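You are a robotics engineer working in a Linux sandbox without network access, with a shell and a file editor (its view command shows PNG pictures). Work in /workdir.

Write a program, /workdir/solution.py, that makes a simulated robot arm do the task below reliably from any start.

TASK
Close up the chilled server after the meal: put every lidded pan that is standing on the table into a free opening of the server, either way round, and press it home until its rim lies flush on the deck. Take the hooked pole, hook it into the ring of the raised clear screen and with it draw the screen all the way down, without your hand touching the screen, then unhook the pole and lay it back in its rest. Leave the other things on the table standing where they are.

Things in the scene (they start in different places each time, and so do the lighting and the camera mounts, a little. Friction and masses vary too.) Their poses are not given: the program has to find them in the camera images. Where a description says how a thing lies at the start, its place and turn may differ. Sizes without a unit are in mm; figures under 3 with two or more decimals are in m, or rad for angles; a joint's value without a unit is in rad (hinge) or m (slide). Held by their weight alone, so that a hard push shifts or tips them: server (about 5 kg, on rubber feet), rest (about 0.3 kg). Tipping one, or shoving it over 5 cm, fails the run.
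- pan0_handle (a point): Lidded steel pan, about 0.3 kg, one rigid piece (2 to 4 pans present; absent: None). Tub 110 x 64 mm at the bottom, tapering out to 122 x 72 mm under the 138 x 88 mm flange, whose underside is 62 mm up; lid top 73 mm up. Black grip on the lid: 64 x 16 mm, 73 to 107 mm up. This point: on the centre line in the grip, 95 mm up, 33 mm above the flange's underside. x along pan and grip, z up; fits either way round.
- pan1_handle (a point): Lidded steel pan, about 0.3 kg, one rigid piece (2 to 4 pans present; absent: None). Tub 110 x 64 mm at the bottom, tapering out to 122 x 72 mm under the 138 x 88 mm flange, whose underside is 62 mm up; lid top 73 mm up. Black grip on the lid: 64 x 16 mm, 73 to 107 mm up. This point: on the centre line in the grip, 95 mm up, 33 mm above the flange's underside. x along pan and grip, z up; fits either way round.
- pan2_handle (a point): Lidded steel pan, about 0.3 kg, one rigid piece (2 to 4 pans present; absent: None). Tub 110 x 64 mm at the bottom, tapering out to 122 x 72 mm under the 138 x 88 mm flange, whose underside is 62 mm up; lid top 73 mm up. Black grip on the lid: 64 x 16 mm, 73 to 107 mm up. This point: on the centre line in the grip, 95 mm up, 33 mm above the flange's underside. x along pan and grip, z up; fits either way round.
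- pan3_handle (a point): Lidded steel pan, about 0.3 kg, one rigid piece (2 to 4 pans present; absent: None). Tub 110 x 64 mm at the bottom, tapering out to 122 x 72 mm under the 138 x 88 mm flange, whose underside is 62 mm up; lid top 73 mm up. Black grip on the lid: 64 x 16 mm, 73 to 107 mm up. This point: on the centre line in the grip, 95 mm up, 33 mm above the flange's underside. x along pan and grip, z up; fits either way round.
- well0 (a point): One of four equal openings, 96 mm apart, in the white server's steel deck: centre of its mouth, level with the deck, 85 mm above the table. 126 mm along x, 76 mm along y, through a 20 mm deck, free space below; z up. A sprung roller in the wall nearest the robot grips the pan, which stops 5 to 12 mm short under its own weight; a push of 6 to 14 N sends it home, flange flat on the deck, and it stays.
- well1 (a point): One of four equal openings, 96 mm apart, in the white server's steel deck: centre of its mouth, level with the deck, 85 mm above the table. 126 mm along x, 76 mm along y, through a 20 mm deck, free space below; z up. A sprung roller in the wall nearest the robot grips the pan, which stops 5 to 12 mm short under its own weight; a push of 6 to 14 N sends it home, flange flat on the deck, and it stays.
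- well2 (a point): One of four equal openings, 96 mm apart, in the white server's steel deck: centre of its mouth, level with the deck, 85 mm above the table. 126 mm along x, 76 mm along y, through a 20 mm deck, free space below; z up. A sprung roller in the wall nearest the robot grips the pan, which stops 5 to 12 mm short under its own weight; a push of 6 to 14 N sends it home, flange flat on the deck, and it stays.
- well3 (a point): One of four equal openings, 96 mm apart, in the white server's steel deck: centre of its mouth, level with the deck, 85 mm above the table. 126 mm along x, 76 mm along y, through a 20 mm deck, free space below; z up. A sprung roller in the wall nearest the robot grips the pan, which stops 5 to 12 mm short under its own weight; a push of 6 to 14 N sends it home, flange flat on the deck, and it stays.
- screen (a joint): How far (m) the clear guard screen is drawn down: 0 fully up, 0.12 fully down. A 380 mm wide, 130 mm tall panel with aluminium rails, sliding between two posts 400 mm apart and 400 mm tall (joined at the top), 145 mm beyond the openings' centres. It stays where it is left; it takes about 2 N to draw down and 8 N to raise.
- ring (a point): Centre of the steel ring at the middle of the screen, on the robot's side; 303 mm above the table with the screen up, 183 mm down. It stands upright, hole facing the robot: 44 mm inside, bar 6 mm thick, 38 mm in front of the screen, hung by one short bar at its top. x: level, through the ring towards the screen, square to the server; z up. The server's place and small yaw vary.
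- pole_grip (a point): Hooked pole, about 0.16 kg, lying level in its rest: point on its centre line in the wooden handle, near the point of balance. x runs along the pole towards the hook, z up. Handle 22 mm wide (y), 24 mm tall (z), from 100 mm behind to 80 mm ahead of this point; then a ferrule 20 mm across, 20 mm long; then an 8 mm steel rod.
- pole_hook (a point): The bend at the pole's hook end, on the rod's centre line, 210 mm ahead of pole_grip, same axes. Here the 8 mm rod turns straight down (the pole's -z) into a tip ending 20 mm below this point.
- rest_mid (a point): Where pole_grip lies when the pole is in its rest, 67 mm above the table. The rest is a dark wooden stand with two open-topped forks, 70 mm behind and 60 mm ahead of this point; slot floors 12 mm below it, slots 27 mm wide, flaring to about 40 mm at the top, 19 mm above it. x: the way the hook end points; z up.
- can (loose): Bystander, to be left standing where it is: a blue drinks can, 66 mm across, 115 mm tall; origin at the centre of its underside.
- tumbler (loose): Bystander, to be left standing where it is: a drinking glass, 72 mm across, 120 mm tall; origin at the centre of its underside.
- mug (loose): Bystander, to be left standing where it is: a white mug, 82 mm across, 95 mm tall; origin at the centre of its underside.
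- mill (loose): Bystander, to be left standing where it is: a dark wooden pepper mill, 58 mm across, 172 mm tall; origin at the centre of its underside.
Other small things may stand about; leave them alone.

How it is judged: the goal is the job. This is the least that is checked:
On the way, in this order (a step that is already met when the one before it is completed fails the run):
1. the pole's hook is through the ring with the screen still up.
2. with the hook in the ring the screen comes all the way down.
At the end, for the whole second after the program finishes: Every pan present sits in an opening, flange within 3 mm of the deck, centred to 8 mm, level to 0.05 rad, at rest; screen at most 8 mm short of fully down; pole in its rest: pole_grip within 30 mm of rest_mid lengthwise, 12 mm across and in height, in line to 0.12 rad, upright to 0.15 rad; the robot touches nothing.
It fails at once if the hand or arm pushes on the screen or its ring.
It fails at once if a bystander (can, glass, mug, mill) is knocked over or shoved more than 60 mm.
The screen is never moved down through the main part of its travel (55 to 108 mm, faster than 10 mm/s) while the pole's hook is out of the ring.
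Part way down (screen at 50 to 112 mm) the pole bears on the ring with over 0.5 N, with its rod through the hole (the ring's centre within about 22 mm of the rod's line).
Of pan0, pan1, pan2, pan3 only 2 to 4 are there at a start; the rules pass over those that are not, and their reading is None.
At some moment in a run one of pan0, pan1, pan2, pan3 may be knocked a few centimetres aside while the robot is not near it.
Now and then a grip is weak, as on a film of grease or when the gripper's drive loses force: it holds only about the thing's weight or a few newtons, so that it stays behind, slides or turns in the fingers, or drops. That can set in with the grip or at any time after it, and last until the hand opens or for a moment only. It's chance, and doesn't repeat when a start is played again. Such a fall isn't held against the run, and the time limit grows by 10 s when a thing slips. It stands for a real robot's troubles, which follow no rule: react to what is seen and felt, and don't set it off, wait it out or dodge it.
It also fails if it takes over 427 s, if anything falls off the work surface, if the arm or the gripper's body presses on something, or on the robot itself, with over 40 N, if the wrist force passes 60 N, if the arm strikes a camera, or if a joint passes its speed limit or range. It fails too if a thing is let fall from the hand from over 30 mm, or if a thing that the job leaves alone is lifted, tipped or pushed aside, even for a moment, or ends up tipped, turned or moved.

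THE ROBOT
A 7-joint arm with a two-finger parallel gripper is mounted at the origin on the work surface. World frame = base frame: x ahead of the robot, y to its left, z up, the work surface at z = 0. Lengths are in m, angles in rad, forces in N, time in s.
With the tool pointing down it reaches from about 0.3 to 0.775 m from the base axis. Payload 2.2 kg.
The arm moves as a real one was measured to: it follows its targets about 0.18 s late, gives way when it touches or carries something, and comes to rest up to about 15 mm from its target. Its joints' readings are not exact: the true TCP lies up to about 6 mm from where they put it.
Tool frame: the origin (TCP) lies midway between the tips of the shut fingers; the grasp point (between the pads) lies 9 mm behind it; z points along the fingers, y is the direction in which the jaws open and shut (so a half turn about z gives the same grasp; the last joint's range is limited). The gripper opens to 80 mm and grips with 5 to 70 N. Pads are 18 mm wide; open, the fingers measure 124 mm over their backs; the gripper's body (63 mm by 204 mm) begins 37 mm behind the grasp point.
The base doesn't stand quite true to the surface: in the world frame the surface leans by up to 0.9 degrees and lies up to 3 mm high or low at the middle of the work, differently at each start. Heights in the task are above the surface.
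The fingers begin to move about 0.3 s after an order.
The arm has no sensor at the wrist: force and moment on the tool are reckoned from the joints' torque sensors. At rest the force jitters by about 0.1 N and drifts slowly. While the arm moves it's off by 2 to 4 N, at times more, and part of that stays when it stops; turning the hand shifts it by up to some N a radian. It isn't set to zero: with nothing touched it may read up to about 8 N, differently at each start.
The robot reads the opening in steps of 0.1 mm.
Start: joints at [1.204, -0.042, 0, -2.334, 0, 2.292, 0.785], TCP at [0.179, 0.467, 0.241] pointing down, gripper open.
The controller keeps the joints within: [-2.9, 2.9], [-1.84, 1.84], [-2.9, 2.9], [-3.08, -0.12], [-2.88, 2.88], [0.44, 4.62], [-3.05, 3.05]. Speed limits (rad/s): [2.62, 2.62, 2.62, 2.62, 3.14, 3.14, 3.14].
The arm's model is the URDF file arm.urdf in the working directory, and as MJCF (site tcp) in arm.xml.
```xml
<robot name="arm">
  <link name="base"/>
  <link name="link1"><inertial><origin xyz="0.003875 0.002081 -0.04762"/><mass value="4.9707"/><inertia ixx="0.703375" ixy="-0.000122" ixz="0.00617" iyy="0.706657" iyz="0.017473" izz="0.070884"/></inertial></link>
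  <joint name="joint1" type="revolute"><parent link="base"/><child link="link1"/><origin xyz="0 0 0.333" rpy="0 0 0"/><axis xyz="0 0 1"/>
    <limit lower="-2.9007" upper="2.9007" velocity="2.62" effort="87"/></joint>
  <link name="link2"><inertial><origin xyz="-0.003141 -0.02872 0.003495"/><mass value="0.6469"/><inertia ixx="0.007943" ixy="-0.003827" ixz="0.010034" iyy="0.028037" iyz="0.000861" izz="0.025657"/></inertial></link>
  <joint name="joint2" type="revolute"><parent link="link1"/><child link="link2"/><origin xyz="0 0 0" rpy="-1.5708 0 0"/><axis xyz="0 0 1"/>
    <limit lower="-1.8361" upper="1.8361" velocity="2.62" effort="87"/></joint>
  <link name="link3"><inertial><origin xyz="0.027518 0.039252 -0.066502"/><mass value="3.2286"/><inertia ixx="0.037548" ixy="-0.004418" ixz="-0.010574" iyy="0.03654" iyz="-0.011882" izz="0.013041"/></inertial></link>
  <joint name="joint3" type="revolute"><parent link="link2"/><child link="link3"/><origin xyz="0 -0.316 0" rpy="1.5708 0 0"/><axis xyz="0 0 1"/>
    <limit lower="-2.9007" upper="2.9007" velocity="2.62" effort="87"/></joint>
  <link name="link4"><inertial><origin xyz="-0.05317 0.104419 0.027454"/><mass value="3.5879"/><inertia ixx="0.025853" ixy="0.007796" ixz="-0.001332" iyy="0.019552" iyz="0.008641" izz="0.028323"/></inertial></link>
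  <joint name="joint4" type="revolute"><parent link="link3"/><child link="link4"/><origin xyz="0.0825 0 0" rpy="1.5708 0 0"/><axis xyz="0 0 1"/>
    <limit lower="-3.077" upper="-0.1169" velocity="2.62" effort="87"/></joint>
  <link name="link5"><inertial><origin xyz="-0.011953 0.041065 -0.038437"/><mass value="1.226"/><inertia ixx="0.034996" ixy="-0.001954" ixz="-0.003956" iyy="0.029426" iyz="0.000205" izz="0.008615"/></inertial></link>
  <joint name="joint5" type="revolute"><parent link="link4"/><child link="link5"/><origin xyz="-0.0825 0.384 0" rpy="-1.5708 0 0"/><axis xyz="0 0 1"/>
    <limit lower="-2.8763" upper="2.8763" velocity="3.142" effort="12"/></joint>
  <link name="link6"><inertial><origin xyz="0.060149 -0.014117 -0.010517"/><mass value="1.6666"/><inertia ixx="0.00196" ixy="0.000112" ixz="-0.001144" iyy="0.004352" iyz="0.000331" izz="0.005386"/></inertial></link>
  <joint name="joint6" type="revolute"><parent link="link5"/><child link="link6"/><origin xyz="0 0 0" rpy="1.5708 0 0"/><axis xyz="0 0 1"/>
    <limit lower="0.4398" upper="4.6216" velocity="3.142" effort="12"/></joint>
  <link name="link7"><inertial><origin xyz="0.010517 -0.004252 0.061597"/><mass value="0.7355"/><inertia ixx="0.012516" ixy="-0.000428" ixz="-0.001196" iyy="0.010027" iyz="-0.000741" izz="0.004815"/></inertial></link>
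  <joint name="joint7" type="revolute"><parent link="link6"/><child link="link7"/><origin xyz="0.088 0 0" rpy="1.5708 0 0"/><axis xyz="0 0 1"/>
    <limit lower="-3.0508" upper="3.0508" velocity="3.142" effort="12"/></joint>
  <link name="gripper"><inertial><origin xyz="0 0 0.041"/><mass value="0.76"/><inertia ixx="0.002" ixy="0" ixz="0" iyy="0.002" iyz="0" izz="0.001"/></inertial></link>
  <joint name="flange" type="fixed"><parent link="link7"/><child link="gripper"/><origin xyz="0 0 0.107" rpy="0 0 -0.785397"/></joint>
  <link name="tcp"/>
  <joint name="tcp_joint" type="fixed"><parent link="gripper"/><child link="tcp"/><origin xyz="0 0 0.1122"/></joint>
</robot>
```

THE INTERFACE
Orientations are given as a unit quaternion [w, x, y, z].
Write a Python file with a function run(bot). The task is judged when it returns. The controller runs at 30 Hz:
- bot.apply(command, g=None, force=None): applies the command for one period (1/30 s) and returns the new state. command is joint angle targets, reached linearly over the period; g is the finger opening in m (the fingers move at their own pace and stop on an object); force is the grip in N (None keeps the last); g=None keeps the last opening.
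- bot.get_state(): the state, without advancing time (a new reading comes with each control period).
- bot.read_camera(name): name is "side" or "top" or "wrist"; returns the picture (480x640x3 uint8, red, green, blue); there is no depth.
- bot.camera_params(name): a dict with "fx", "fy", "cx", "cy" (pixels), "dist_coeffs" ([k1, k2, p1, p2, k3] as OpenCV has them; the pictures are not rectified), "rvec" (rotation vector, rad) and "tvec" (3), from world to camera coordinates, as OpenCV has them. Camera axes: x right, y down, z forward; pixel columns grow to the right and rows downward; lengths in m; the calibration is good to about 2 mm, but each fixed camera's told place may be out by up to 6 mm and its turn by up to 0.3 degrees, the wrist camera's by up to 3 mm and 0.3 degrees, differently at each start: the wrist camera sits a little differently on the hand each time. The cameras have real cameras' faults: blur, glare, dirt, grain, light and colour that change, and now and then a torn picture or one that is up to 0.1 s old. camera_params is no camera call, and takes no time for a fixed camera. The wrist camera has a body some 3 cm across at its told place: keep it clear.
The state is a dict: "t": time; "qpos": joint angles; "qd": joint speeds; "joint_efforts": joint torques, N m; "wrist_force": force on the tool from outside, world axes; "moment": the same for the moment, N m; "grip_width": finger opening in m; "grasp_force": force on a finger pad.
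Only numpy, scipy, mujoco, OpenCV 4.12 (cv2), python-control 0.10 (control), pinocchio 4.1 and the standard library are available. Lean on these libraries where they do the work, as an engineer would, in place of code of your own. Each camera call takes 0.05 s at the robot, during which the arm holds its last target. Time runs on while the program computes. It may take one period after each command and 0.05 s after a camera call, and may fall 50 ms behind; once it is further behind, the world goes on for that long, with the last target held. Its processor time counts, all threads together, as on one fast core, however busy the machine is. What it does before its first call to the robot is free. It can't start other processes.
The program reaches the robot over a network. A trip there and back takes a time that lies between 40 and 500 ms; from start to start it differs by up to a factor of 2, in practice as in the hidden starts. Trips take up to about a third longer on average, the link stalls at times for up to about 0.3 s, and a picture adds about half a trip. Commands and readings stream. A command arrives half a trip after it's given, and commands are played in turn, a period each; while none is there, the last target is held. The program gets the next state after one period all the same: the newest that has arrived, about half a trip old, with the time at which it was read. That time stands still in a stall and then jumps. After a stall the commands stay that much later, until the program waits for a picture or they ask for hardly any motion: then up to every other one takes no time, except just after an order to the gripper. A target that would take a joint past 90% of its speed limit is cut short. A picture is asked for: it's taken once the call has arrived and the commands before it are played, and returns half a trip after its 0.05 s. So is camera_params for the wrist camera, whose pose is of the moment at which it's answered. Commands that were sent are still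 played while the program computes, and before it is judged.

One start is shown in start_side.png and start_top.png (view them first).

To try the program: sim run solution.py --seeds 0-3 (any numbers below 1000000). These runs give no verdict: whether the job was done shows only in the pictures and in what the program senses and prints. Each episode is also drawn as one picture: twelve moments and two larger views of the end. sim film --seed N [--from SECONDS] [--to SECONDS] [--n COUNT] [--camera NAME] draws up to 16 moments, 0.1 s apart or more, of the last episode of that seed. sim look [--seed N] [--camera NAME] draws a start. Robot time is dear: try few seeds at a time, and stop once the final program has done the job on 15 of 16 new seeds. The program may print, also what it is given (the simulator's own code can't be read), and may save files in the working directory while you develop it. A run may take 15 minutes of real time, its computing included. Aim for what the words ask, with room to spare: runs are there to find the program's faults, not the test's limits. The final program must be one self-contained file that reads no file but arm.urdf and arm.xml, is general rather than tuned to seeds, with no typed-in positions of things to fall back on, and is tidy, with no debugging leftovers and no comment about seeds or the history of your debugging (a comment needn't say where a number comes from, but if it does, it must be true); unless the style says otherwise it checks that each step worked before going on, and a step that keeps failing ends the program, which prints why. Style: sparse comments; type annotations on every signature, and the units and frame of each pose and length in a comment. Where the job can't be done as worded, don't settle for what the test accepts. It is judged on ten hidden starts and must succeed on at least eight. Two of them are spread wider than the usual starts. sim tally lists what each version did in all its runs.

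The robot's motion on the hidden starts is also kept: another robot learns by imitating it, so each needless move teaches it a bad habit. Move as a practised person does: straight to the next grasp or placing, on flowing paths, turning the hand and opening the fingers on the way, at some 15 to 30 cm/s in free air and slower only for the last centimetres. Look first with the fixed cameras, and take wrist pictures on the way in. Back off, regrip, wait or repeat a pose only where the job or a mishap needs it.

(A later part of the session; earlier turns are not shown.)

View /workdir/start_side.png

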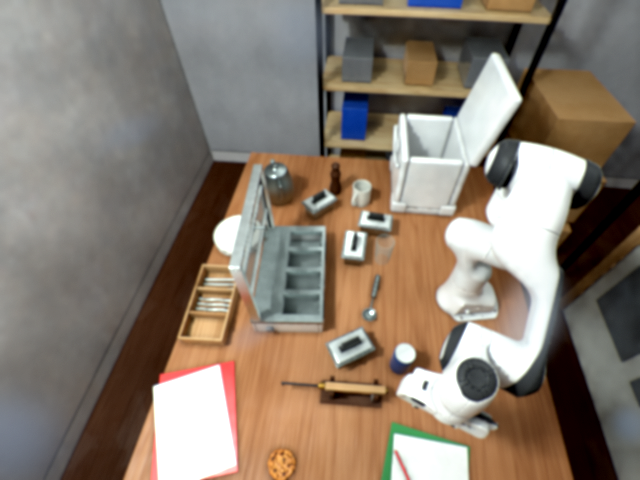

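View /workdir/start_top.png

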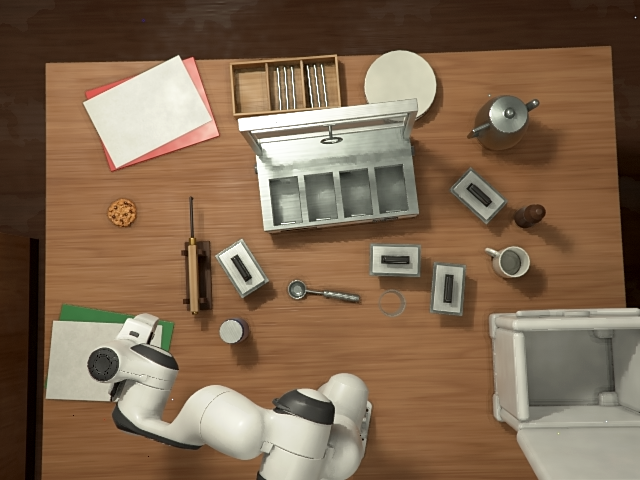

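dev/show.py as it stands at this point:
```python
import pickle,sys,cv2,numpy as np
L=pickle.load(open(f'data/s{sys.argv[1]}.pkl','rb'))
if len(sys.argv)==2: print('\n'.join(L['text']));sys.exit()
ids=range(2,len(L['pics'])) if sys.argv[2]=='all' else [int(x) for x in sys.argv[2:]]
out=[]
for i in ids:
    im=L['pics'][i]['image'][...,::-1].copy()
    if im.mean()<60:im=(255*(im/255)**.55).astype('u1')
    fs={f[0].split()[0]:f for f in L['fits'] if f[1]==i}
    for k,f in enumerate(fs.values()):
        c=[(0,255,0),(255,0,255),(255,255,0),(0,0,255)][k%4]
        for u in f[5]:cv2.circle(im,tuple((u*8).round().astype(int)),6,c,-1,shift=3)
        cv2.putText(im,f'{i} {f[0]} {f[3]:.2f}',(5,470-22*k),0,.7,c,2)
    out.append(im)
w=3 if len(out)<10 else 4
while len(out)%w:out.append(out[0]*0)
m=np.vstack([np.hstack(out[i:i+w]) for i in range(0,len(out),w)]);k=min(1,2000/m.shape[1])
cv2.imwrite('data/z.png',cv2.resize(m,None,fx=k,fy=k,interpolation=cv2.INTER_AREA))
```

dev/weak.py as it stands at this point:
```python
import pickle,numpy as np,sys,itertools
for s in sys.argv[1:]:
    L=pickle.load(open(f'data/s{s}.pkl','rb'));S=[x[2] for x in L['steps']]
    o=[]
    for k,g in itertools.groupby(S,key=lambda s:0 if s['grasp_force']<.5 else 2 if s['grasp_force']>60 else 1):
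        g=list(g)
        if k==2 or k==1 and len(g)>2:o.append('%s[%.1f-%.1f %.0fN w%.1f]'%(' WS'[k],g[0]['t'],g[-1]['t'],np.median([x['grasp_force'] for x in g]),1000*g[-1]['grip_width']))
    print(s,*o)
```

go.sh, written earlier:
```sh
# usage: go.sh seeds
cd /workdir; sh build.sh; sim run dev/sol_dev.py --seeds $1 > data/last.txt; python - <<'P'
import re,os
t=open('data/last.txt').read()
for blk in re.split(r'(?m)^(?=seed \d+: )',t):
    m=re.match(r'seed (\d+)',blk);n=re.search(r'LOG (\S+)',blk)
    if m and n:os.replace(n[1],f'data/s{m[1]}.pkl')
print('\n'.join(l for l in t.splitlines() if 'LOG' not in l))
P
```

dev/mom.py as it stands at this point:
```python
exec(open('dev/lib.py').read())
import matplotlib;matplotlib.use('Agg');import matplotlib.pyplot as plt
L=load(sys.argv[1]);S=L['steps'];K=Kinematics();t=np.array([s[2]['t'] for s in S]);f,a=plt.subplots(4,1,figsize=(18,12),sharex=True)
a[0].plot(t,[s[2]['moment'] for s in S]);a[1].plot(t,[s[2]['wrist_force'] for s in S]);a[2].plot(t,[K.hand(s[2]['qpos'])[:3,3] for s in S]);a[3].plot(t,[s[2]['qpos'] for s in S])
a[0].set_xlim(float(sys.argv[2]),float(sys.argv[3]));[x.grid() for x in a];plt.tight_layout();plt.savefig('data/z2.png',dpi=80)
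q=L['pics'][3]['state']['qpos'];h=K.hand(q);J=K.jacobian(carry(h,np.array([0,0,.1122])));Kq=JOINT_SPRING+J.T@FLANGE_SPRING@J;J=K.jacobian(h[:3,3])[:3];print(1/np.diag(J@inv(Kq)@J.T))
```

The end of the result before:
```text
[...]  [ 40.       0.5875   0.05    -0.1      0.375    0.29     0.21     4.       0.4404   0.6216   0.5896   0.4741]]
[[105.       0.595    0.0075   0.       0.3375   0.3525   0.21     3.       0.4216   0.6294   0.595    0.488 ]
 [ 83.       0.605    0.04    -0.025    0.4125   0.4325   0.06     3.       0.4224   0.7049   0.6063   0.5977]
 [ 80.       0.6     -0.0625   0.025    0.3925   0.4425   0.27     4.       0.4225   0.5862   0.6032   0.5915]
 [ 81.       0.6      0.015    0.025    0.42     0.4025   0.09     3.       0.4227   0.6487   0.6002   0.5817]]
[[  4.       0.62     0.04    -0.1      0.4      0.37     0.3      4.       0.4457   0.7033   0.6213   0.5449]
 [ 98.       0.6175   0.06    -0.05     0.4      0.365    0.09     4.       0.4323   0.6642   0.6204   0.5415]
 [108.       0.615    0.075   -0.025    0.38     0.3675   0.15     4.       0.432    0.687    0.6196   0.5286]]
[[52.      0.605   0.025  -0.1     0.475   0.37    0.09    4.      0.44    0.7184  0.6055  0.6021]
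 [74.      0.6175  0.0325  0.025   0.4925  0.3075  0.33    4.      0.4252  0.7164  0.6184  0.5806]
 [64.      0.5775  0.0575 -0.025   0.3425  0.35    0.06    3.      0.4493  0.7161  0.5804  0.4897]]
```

```bash
cd /workdir && sh go.sh 71,109,54,52; for s in 71 109 54 52; do echo == $s; python dev/show.py $s | grep -E "short|touch|slip|pole grasp|screen|hook vs|pole vs|plan|change" | cut -c1-150; done; sim tally | tail -6
```

```text
seed 71: ran (2.97 s, 0.41 s of it while the program computed)
  peaks (forces smoothed over 0.04 s; joint_speed as a share of its limit): {'wrist_N': 0.03, 'joint_speed': 0.0}
  printed:
    Stopped: a move is out of the arm's reach
seed 109: ran (3.02 s, 0.41 s of it while the program computed)
  peaks (forces smoothed over 0.04 s; joint_speed as a share of its limit): {'wrist_N': 0.04, 'joint_speed': 0.0}
  printed:
    Stopped: a move is out of the arm's reach
seed 54: ran (48.79 s, 1.28 s of it while the program computed)
  peaks (forces smoothed over 0.04 s; joint_speed as a share of its limit): {'wrist_N': 24.06, 'joint_speed': 0.53}
  printed:
    Done: pans seated, screen down, pole in its rest
seed 52: ran (84.7 s, 2.12 s of it while the program computed)
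  peaks (forces smoothed over 0.04 s; joint_speed as a share of its limit): {'wrist_N': 23.48, 'joint_speed': 0.54}
  printed:
    A pan was not held firmly
    The pole slipped in the fingers
    Done: pans seated, screen down, pole in its rest
seed 52 drawn, picture: /workdir/pics/film_76_52.png
seed 54 drawn, picture: /workdir/pics/film_76_54.png
4 run
== 71
  1.52 plan 0.244 [ 0.     0.    -0.006  0.     0.     0.   ] 1 0
== 109
  1.53 plan 0.187 [ 0.     0.    -0.006  0.     0.     0.   ] 1 0
== 54
  1.62 plan 0.259 [ 0.     0.    -0.006  0.     0.     0.   ] 1 0
 13.40 short [-0.0001 -0.0001 -0.0014] 0.002514202022912338 by fk [ 0.0004 -0.     -0.0008] F 26.9
 13.80 plan 0.313 [ 0.      0.     -0.006   3.1416  0.      0.    ] 0 3.141592653589793
 24.27 short [ 0.      0.0001 -0.0013] 0.0022192367400243203 by fk [0.0004 0.0001 0.0001] F 27.8
 24.62 pole grasp [ 0.0223  0.     -0.0057  0.     -0.26    0.    ] 0 [0.0192]
 28.75 pole vs rest [ 0.0084  0.0103  0.0067 -0.0008 -0.0107  0.0142]
 34.30 change [ 0.      0.0001 -0.      0.      0.0005  0.0001] slide 0.0000
 34.30 screen 0.0012 pic 11 sup 0.59 n 78 sc 0.59 [0.6188 0.0416 0.3066] [ 0.0331 -0.0126 -0.0003]
 36.42 change [-0.      0.     -0.      0.      0.0009  0.0001] slide 0.0000
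 36.42 hook vs ring [ 0.0174  0.0002  0.008  -0.0016  0.0027  0.0006]
 39.92 change [ 0.0001  0.     -0.      0.      0.0009 -0.0001] slide 0.0000
 39.92 drop by touch 0.12168099500402187
 39.92 screen 0.1192 pic 13 sup 0.68 n 96 sc 0.77 [0.6179 0.0435 0.188 ] [ 0.035  -0.015   0.0037]
 43.98 change [-0.      0.     -0.     -0.      0.0013 -0.0003] slide 0.0000
 47.29 pole vs rest [-0.0003 -0.0017  0.0004 -0.     -0.0004 -0.0031]
== 52
  1.72 plan 0.214 [ 0.      0.     -0.006   3.1416  0.      0.    ] 3 3.141592653589793
 10.12 plan 0.174 [ 0.      0.     -0.006   3.1416  0.      0.    ] 3 3.141592653589793
 17.83 short [-0.0008  0.0003  0.0017] 0.0021592866357755883 by fk [-0.0005  0.0001  0.0014] F 25.4
 18.18 plan 0.268 [ 0.     0.    -0.006  0.     0.     0.   ] 2 0
 28.02 short [-0.0002 -0.0001  0.0005] 0.0018167373202193683 by fk [ 0.0002  0.0001 -0.0001] F 27.0
 28.46 plan 0.843 [ 0.      0.     -0.006   1.5708  0.      0.    ] 0 0
 31.53 plan 0.438 [ 0.      0.     -0.006   1.5708  0.      0.    ] 0 0
 39.12 short [0.0001 0.0008 0.0017] 0.004465634332066485 by fk [-0.0002  0.0009  0.0015] F 26.7
 39.51 plan 0.206 [ 0.     0.    -0.006  0.     0.     0.   ] 1 0
 41.94 plan 0.112 [ 0.     0.    -0.006  0.     0.     0.   ] 1 0
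 49.51 short [0.0004 0.0005 0.0013] 0.0008762223966601361 by fk [-0.0003  0.0004  0.0003] F 25.3
 49.87 pole grasp [ 0.0031  0.     -0.0055  0.     -0.35    0.    ] 0 [0.0213]
 53.43 pole vs rest [-0.0029  0.0033  0.0016  0.0027 -0.0031  0.0167]
 61.91 change [-0.0001  0.0004 -0.     -0.0001  0.0027 -0.0012] slide -0.0040
 62.10 slipped pic 18 sup 0.76 n 120 sc 0.77 [0.4724 0.37   0.1105] [ 0.1041 -0.0025  0.002 ]
 62.10 slip [-0.0011 -0.     -0.0086  0.0003 -0.0025  0.0005]
 65.13 pole vs rest [-0.0013 -0.0023 -0.0006  0.     -0.0001 -0.0024]
 70.46 change [ 0.0001  0.     -0.      0.0001  0.001   0.0005] slide 0.0000
 70.46 screen 0.0125 pic 21 sup 0.55 n 97 sc 0.62 [0.7133 0.0175 0.2918] [-0.0792 -0.0038  0.001 ]
 72.42 change [-0.      0.     -0.      0.      0.0008 -0.    ] slide 0.0000
 72.42 hook vs ring [ 0.0167  0.0012  0.0092 -0.0008  0.0009  0.0008]
 75.89 change [ 0.     -0.     -0.      0.0001  0.0011  0.0002] slide 0.0000
 75.89 drop by touch 0.12118566924416928
 75.89 screen 0.1203 pic 23 sup 0.72 n 101 sc 0.76 [0.7132 0.0197 0.1845] [-0.0803 -0.0074  0.0007]
 79.83 change [ 0.     -0.0001 -0.      0.0001  0.0008  0.0003] slide 0.0000
 83.17 pole vs rest [ 0.0001 -0.0022 -0.0006  0.     -0.0007 -0.0039]
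version 9, dev/sol_dev.py: 4 runs, on seeds 28-31; peak wrist force 60 N, highest fall 56 mm, largest shift of a thing to be left alone 1 mm
version 10, dev/sol_dev.py: 4 runs, on seeds 32-35; peak wrist force 19 N, highest fall 172 mm, largest shift of a thing to be left alone 0 mm
version 11, dev/sol_dev.py: 4 runs, on seeds 32-35; peak wrist force 11 N, highest fall 64 mm, largest shift of a thing to be left alone 0 mm
version 12, dev/sol_dev.py: 4 runs, on seeds 28,36-38; peak wrist force 35 N, highest fall 48 mm, largest shift of a thing to be left alone 1 mm
version 13, dev/sol_dev.py: 4 runs, on seeds 52,54,71,109; peak wrist force 24 N, highest fall 0 mm, largest shift of a thing to be left alone 0 mm
The program as it stands hasn't run.
```

```bash
cd /workdir && cat > dev/first.py <<'E'
exec(open('dev/lib.py').read())
class B:
    def __init__(s,L):s.L=L
    def get_state(s):return s.L['pics'][0]['state']
    def camera_params(s,n):
        if n=='wrist':return load(20)['pics'][2]['params']
        return s.L['pics'][n=='side']['params']
    def read_camera(s,n):return s.L['pics'][n=='side']['image']
for s in sys.argv[1:]:
    J=Job(B(load(s)));print([eul(p)[[0,1,3]] for p in J.pans],eul(J.server))
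    def fol(track,**k):
        q=J.arm.q
        for v,h in zip(track[::6],track_poses(track[::6])):q=J.arm.kin.solve(h,q,10,.1);print(v,'%.3f'%np.hypot(*v[:2]),q,'%.2f'%J.arm.kin.margin(q))
        raise Failure
    J.arm.follow=fol
    try:J.seat_pans()
    except Failure:pass
E
python dev/first.py 109 | cut -c1-150; python dev/show.py 52 | sed -n '/pole grasp/,$p' | head -12 | cut -c1-150;python dev/weak.py 52
```

```text
[array([ 0.3375, -0.3375,  0.9425]), array([ 0.56 , -0.385,  0.   ])] [ 0.51   -0.0475  0.085  -0.025   0.      0.    ]
[ 0.1795  0.4671  0.242   1.204  -0.0016  0.    ] 0.500 [ 1.2039 -0.0427  0.     -2.3336  0.      2.2925  0.7854] 0.74
[ 0.1801  0.4639  0.2417  1.2029 -0.0016  0.    ] 0.498 [ 1.202  -0.0498 -0.0014 -2.343  -0.0001  2.2948  0.783 ] 0.73
[ 0.1848  0.44    0.2393  1.1952 -0.0015  0.    ] 0.477 [ 1.1861 -0.1036 -0.0128 -2.4127 -0.0018  2.3106  0.7648] 0.66
[ 0.1941  0.3926  0.2347  1.1798 -0.0014  0.    ] 0.438 [ 1.1475 -0.2099 -0.0361 -2.5426 -0.0103  2.3342  0.725 ] 0.53
[ 0.2044  0.3399  0.2296  1.1626 -0.0013  0.    ] 0.397 [ 1.0879 -0.3281 -0.0605 -2.6741 -0.0271  2.3477  0.6724] 0.40
[ 0.2148  0.2872  0.2245  1.1455 -0.0012  0.    ] 0.359 [ 1.0037 -0.446  -0.0808 -2.7915 -0.0484  2.3474  0.6046] 0.29
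[ 0.2252  0.2344  0.2194  1.1284 -0.0011  0.    ] 0.325 [ 0.8907 -0.5605 -0.0966 -2.8931 -0.0706  2.3345  0.5146] 0.18
[ 0.2355  0.1817  0.2143  1.1112 -0.001   0.    ] 0.297 [ 0.7477 -0.6642 -0.1095 -2.9762 -0.091   2.3138  0.3971] 0.10
[ 0.2459  0.129   0.2092  1.0941 -0.0009  0.    ] 0.278 [ 0.577  -0.7438 -0.1208 -3.0372 -0.1084  2.2949  0.2512] 0.04
[ 0.2562  0.0762  0.2041  1.0769 -0.0008  0.    ] 0.267 [ 0.3863 -0.7818 -0.1307 -3.072  -0.1217  2.2914  0.0823] 0.00
[ 0.2666  0.0235  0.199   1.0598 -0.0007  0.    ] 0.268 [ 0.1893 -0.765  -0.1384 -3.0779 -0.1293  2.3139 -0.0975] -0.00
[ 0.2769 -0.0292  0.1939  1.0427 -0.0006  0.    ] 0.278 [ 0.0024 -0.6942 -0.1437 -3.0537 -0.1297  2.3607 -0.2732] 0.02
[ 0.2873 -0.082   0.1888  1.0255 -0.0005  0.    ] 0.299 [-0.1611 -0.5847 -0.1481 -3.0015 -0.1226  2.4182 -0.4329] 0.08
[ 0.2977 -0.1347  0.1837  1.0084 -0.0004  0.    ] 0.327 [-0.2946 -0.4562 -0.1546 -2.9249 -0.1087  2.4706 -0.5713] 0.15
[ 0.308  -0.1874  0.1785  0.9913 -0.0003  0.    ] 0.361 [-0.3976 -0.3227 -0.1655 -2.8282 -0.0878  2.5078 -0.6897] 0.25
[ 0.3184 -0.2402  0.1734  0.9741 -0.0002  0.    ] 0.399 [-0.4758 -0.1907 -0.1792 -2.7147 -0.0582  2.5262 -0.793 ] 0.36
[ 0.3285 -0.2916  0.1684  0.9574 -0.0001  0.    ] 0.439 [-0.5407 -0.0647 -0.1876 -2.5898 -0.0207  2.5262 -0.883 ] 0.49
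[ 0.3355 -0.3275  0.165   0.9457 -0.      0.    ] 0.469 [-0.5977  0.0214 -0.175  -2.4951  0.0064  2.5162 -0.9382] 0.58
[ 0.3375 -0.3372  0.164   0.9426 -0.      0.    ] 0.477 [-0.637   0.0445 -0.1472 -2.4681  0.0111  2.5121 -0.9503] 0.61
 49.87 pole grasp [ 0.0031  0.     -0.0055  0.     -0.35    0.    ] 0 [0.0213]
 53.43 pole 1.20 pic 16 sup 0.73 n 189 sc 0.81 [0.4731 0.3716 0.0687] [ 0.1067 -0.0032  0.0027]
 53.43 pole vs rest [-0.0029  0.0033  0.0016  0.0027 -0.0031  0.0167]
 55.53 grasp err [ 0.0008 -0.0022  0.0008 -0.0038  0.0019 -0.001 ] w 0.021658
 55.53 gripped pic 17 sup 0.63 n 97 sc 0.71 [0.4727 0.3699 0.0686] [ 0.1069 -0.0031 -0.0004]
 55.53 held [-0.0018  0.      0.0054  0.      0.3481  0.    ] [-0.0024  0.0005  0.0055  0.0006  0.3481  0.0024]
 61.91 hold pic 18 sup 0.36 n 49 sc 0.38 [0.4734 0.3705 0.119 ] [0.1024 0.0027 0.0016]
 61.91 change [-0.0001  0.0004 -0.     -0.0001  0.0027 -0.0012] slide -0.0040
 62.10 slipped pic 18 sup 0.76 n 120 sc 0.77 [0.4724 0.37   0.1105] [ 0.1041 -0.0025  0.002 ]
 62.10 slip [-0.0011 -0.     -0.0086  0.0003 -0.0025  0.0005]
 65.13 pole 1.18 pic 19 sup 0.69 n 181 sc 0.78 [0.472  0.3691 0.0681] [ 0.1043 -0.0033  0.0027]
 65.13 pole vs rest [-0.0013 -0.0023 -0.0006  0.     -0.0001 -0.0024]
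52 S[6.4-6.6 70N w15.6] W[6.6-8.6 11N w15.9] S[12.1-18.4 70N w15.6] S[22.6-28.6 70N w15.6] S[33.3-39.7 70N w63.5] S[43.9-50.1 70N w15.6] S[55.6-58.0 70N w21.7] S[58.2-63.8 70N w21.5] S[67.3-81.6 70N w21.7]
```

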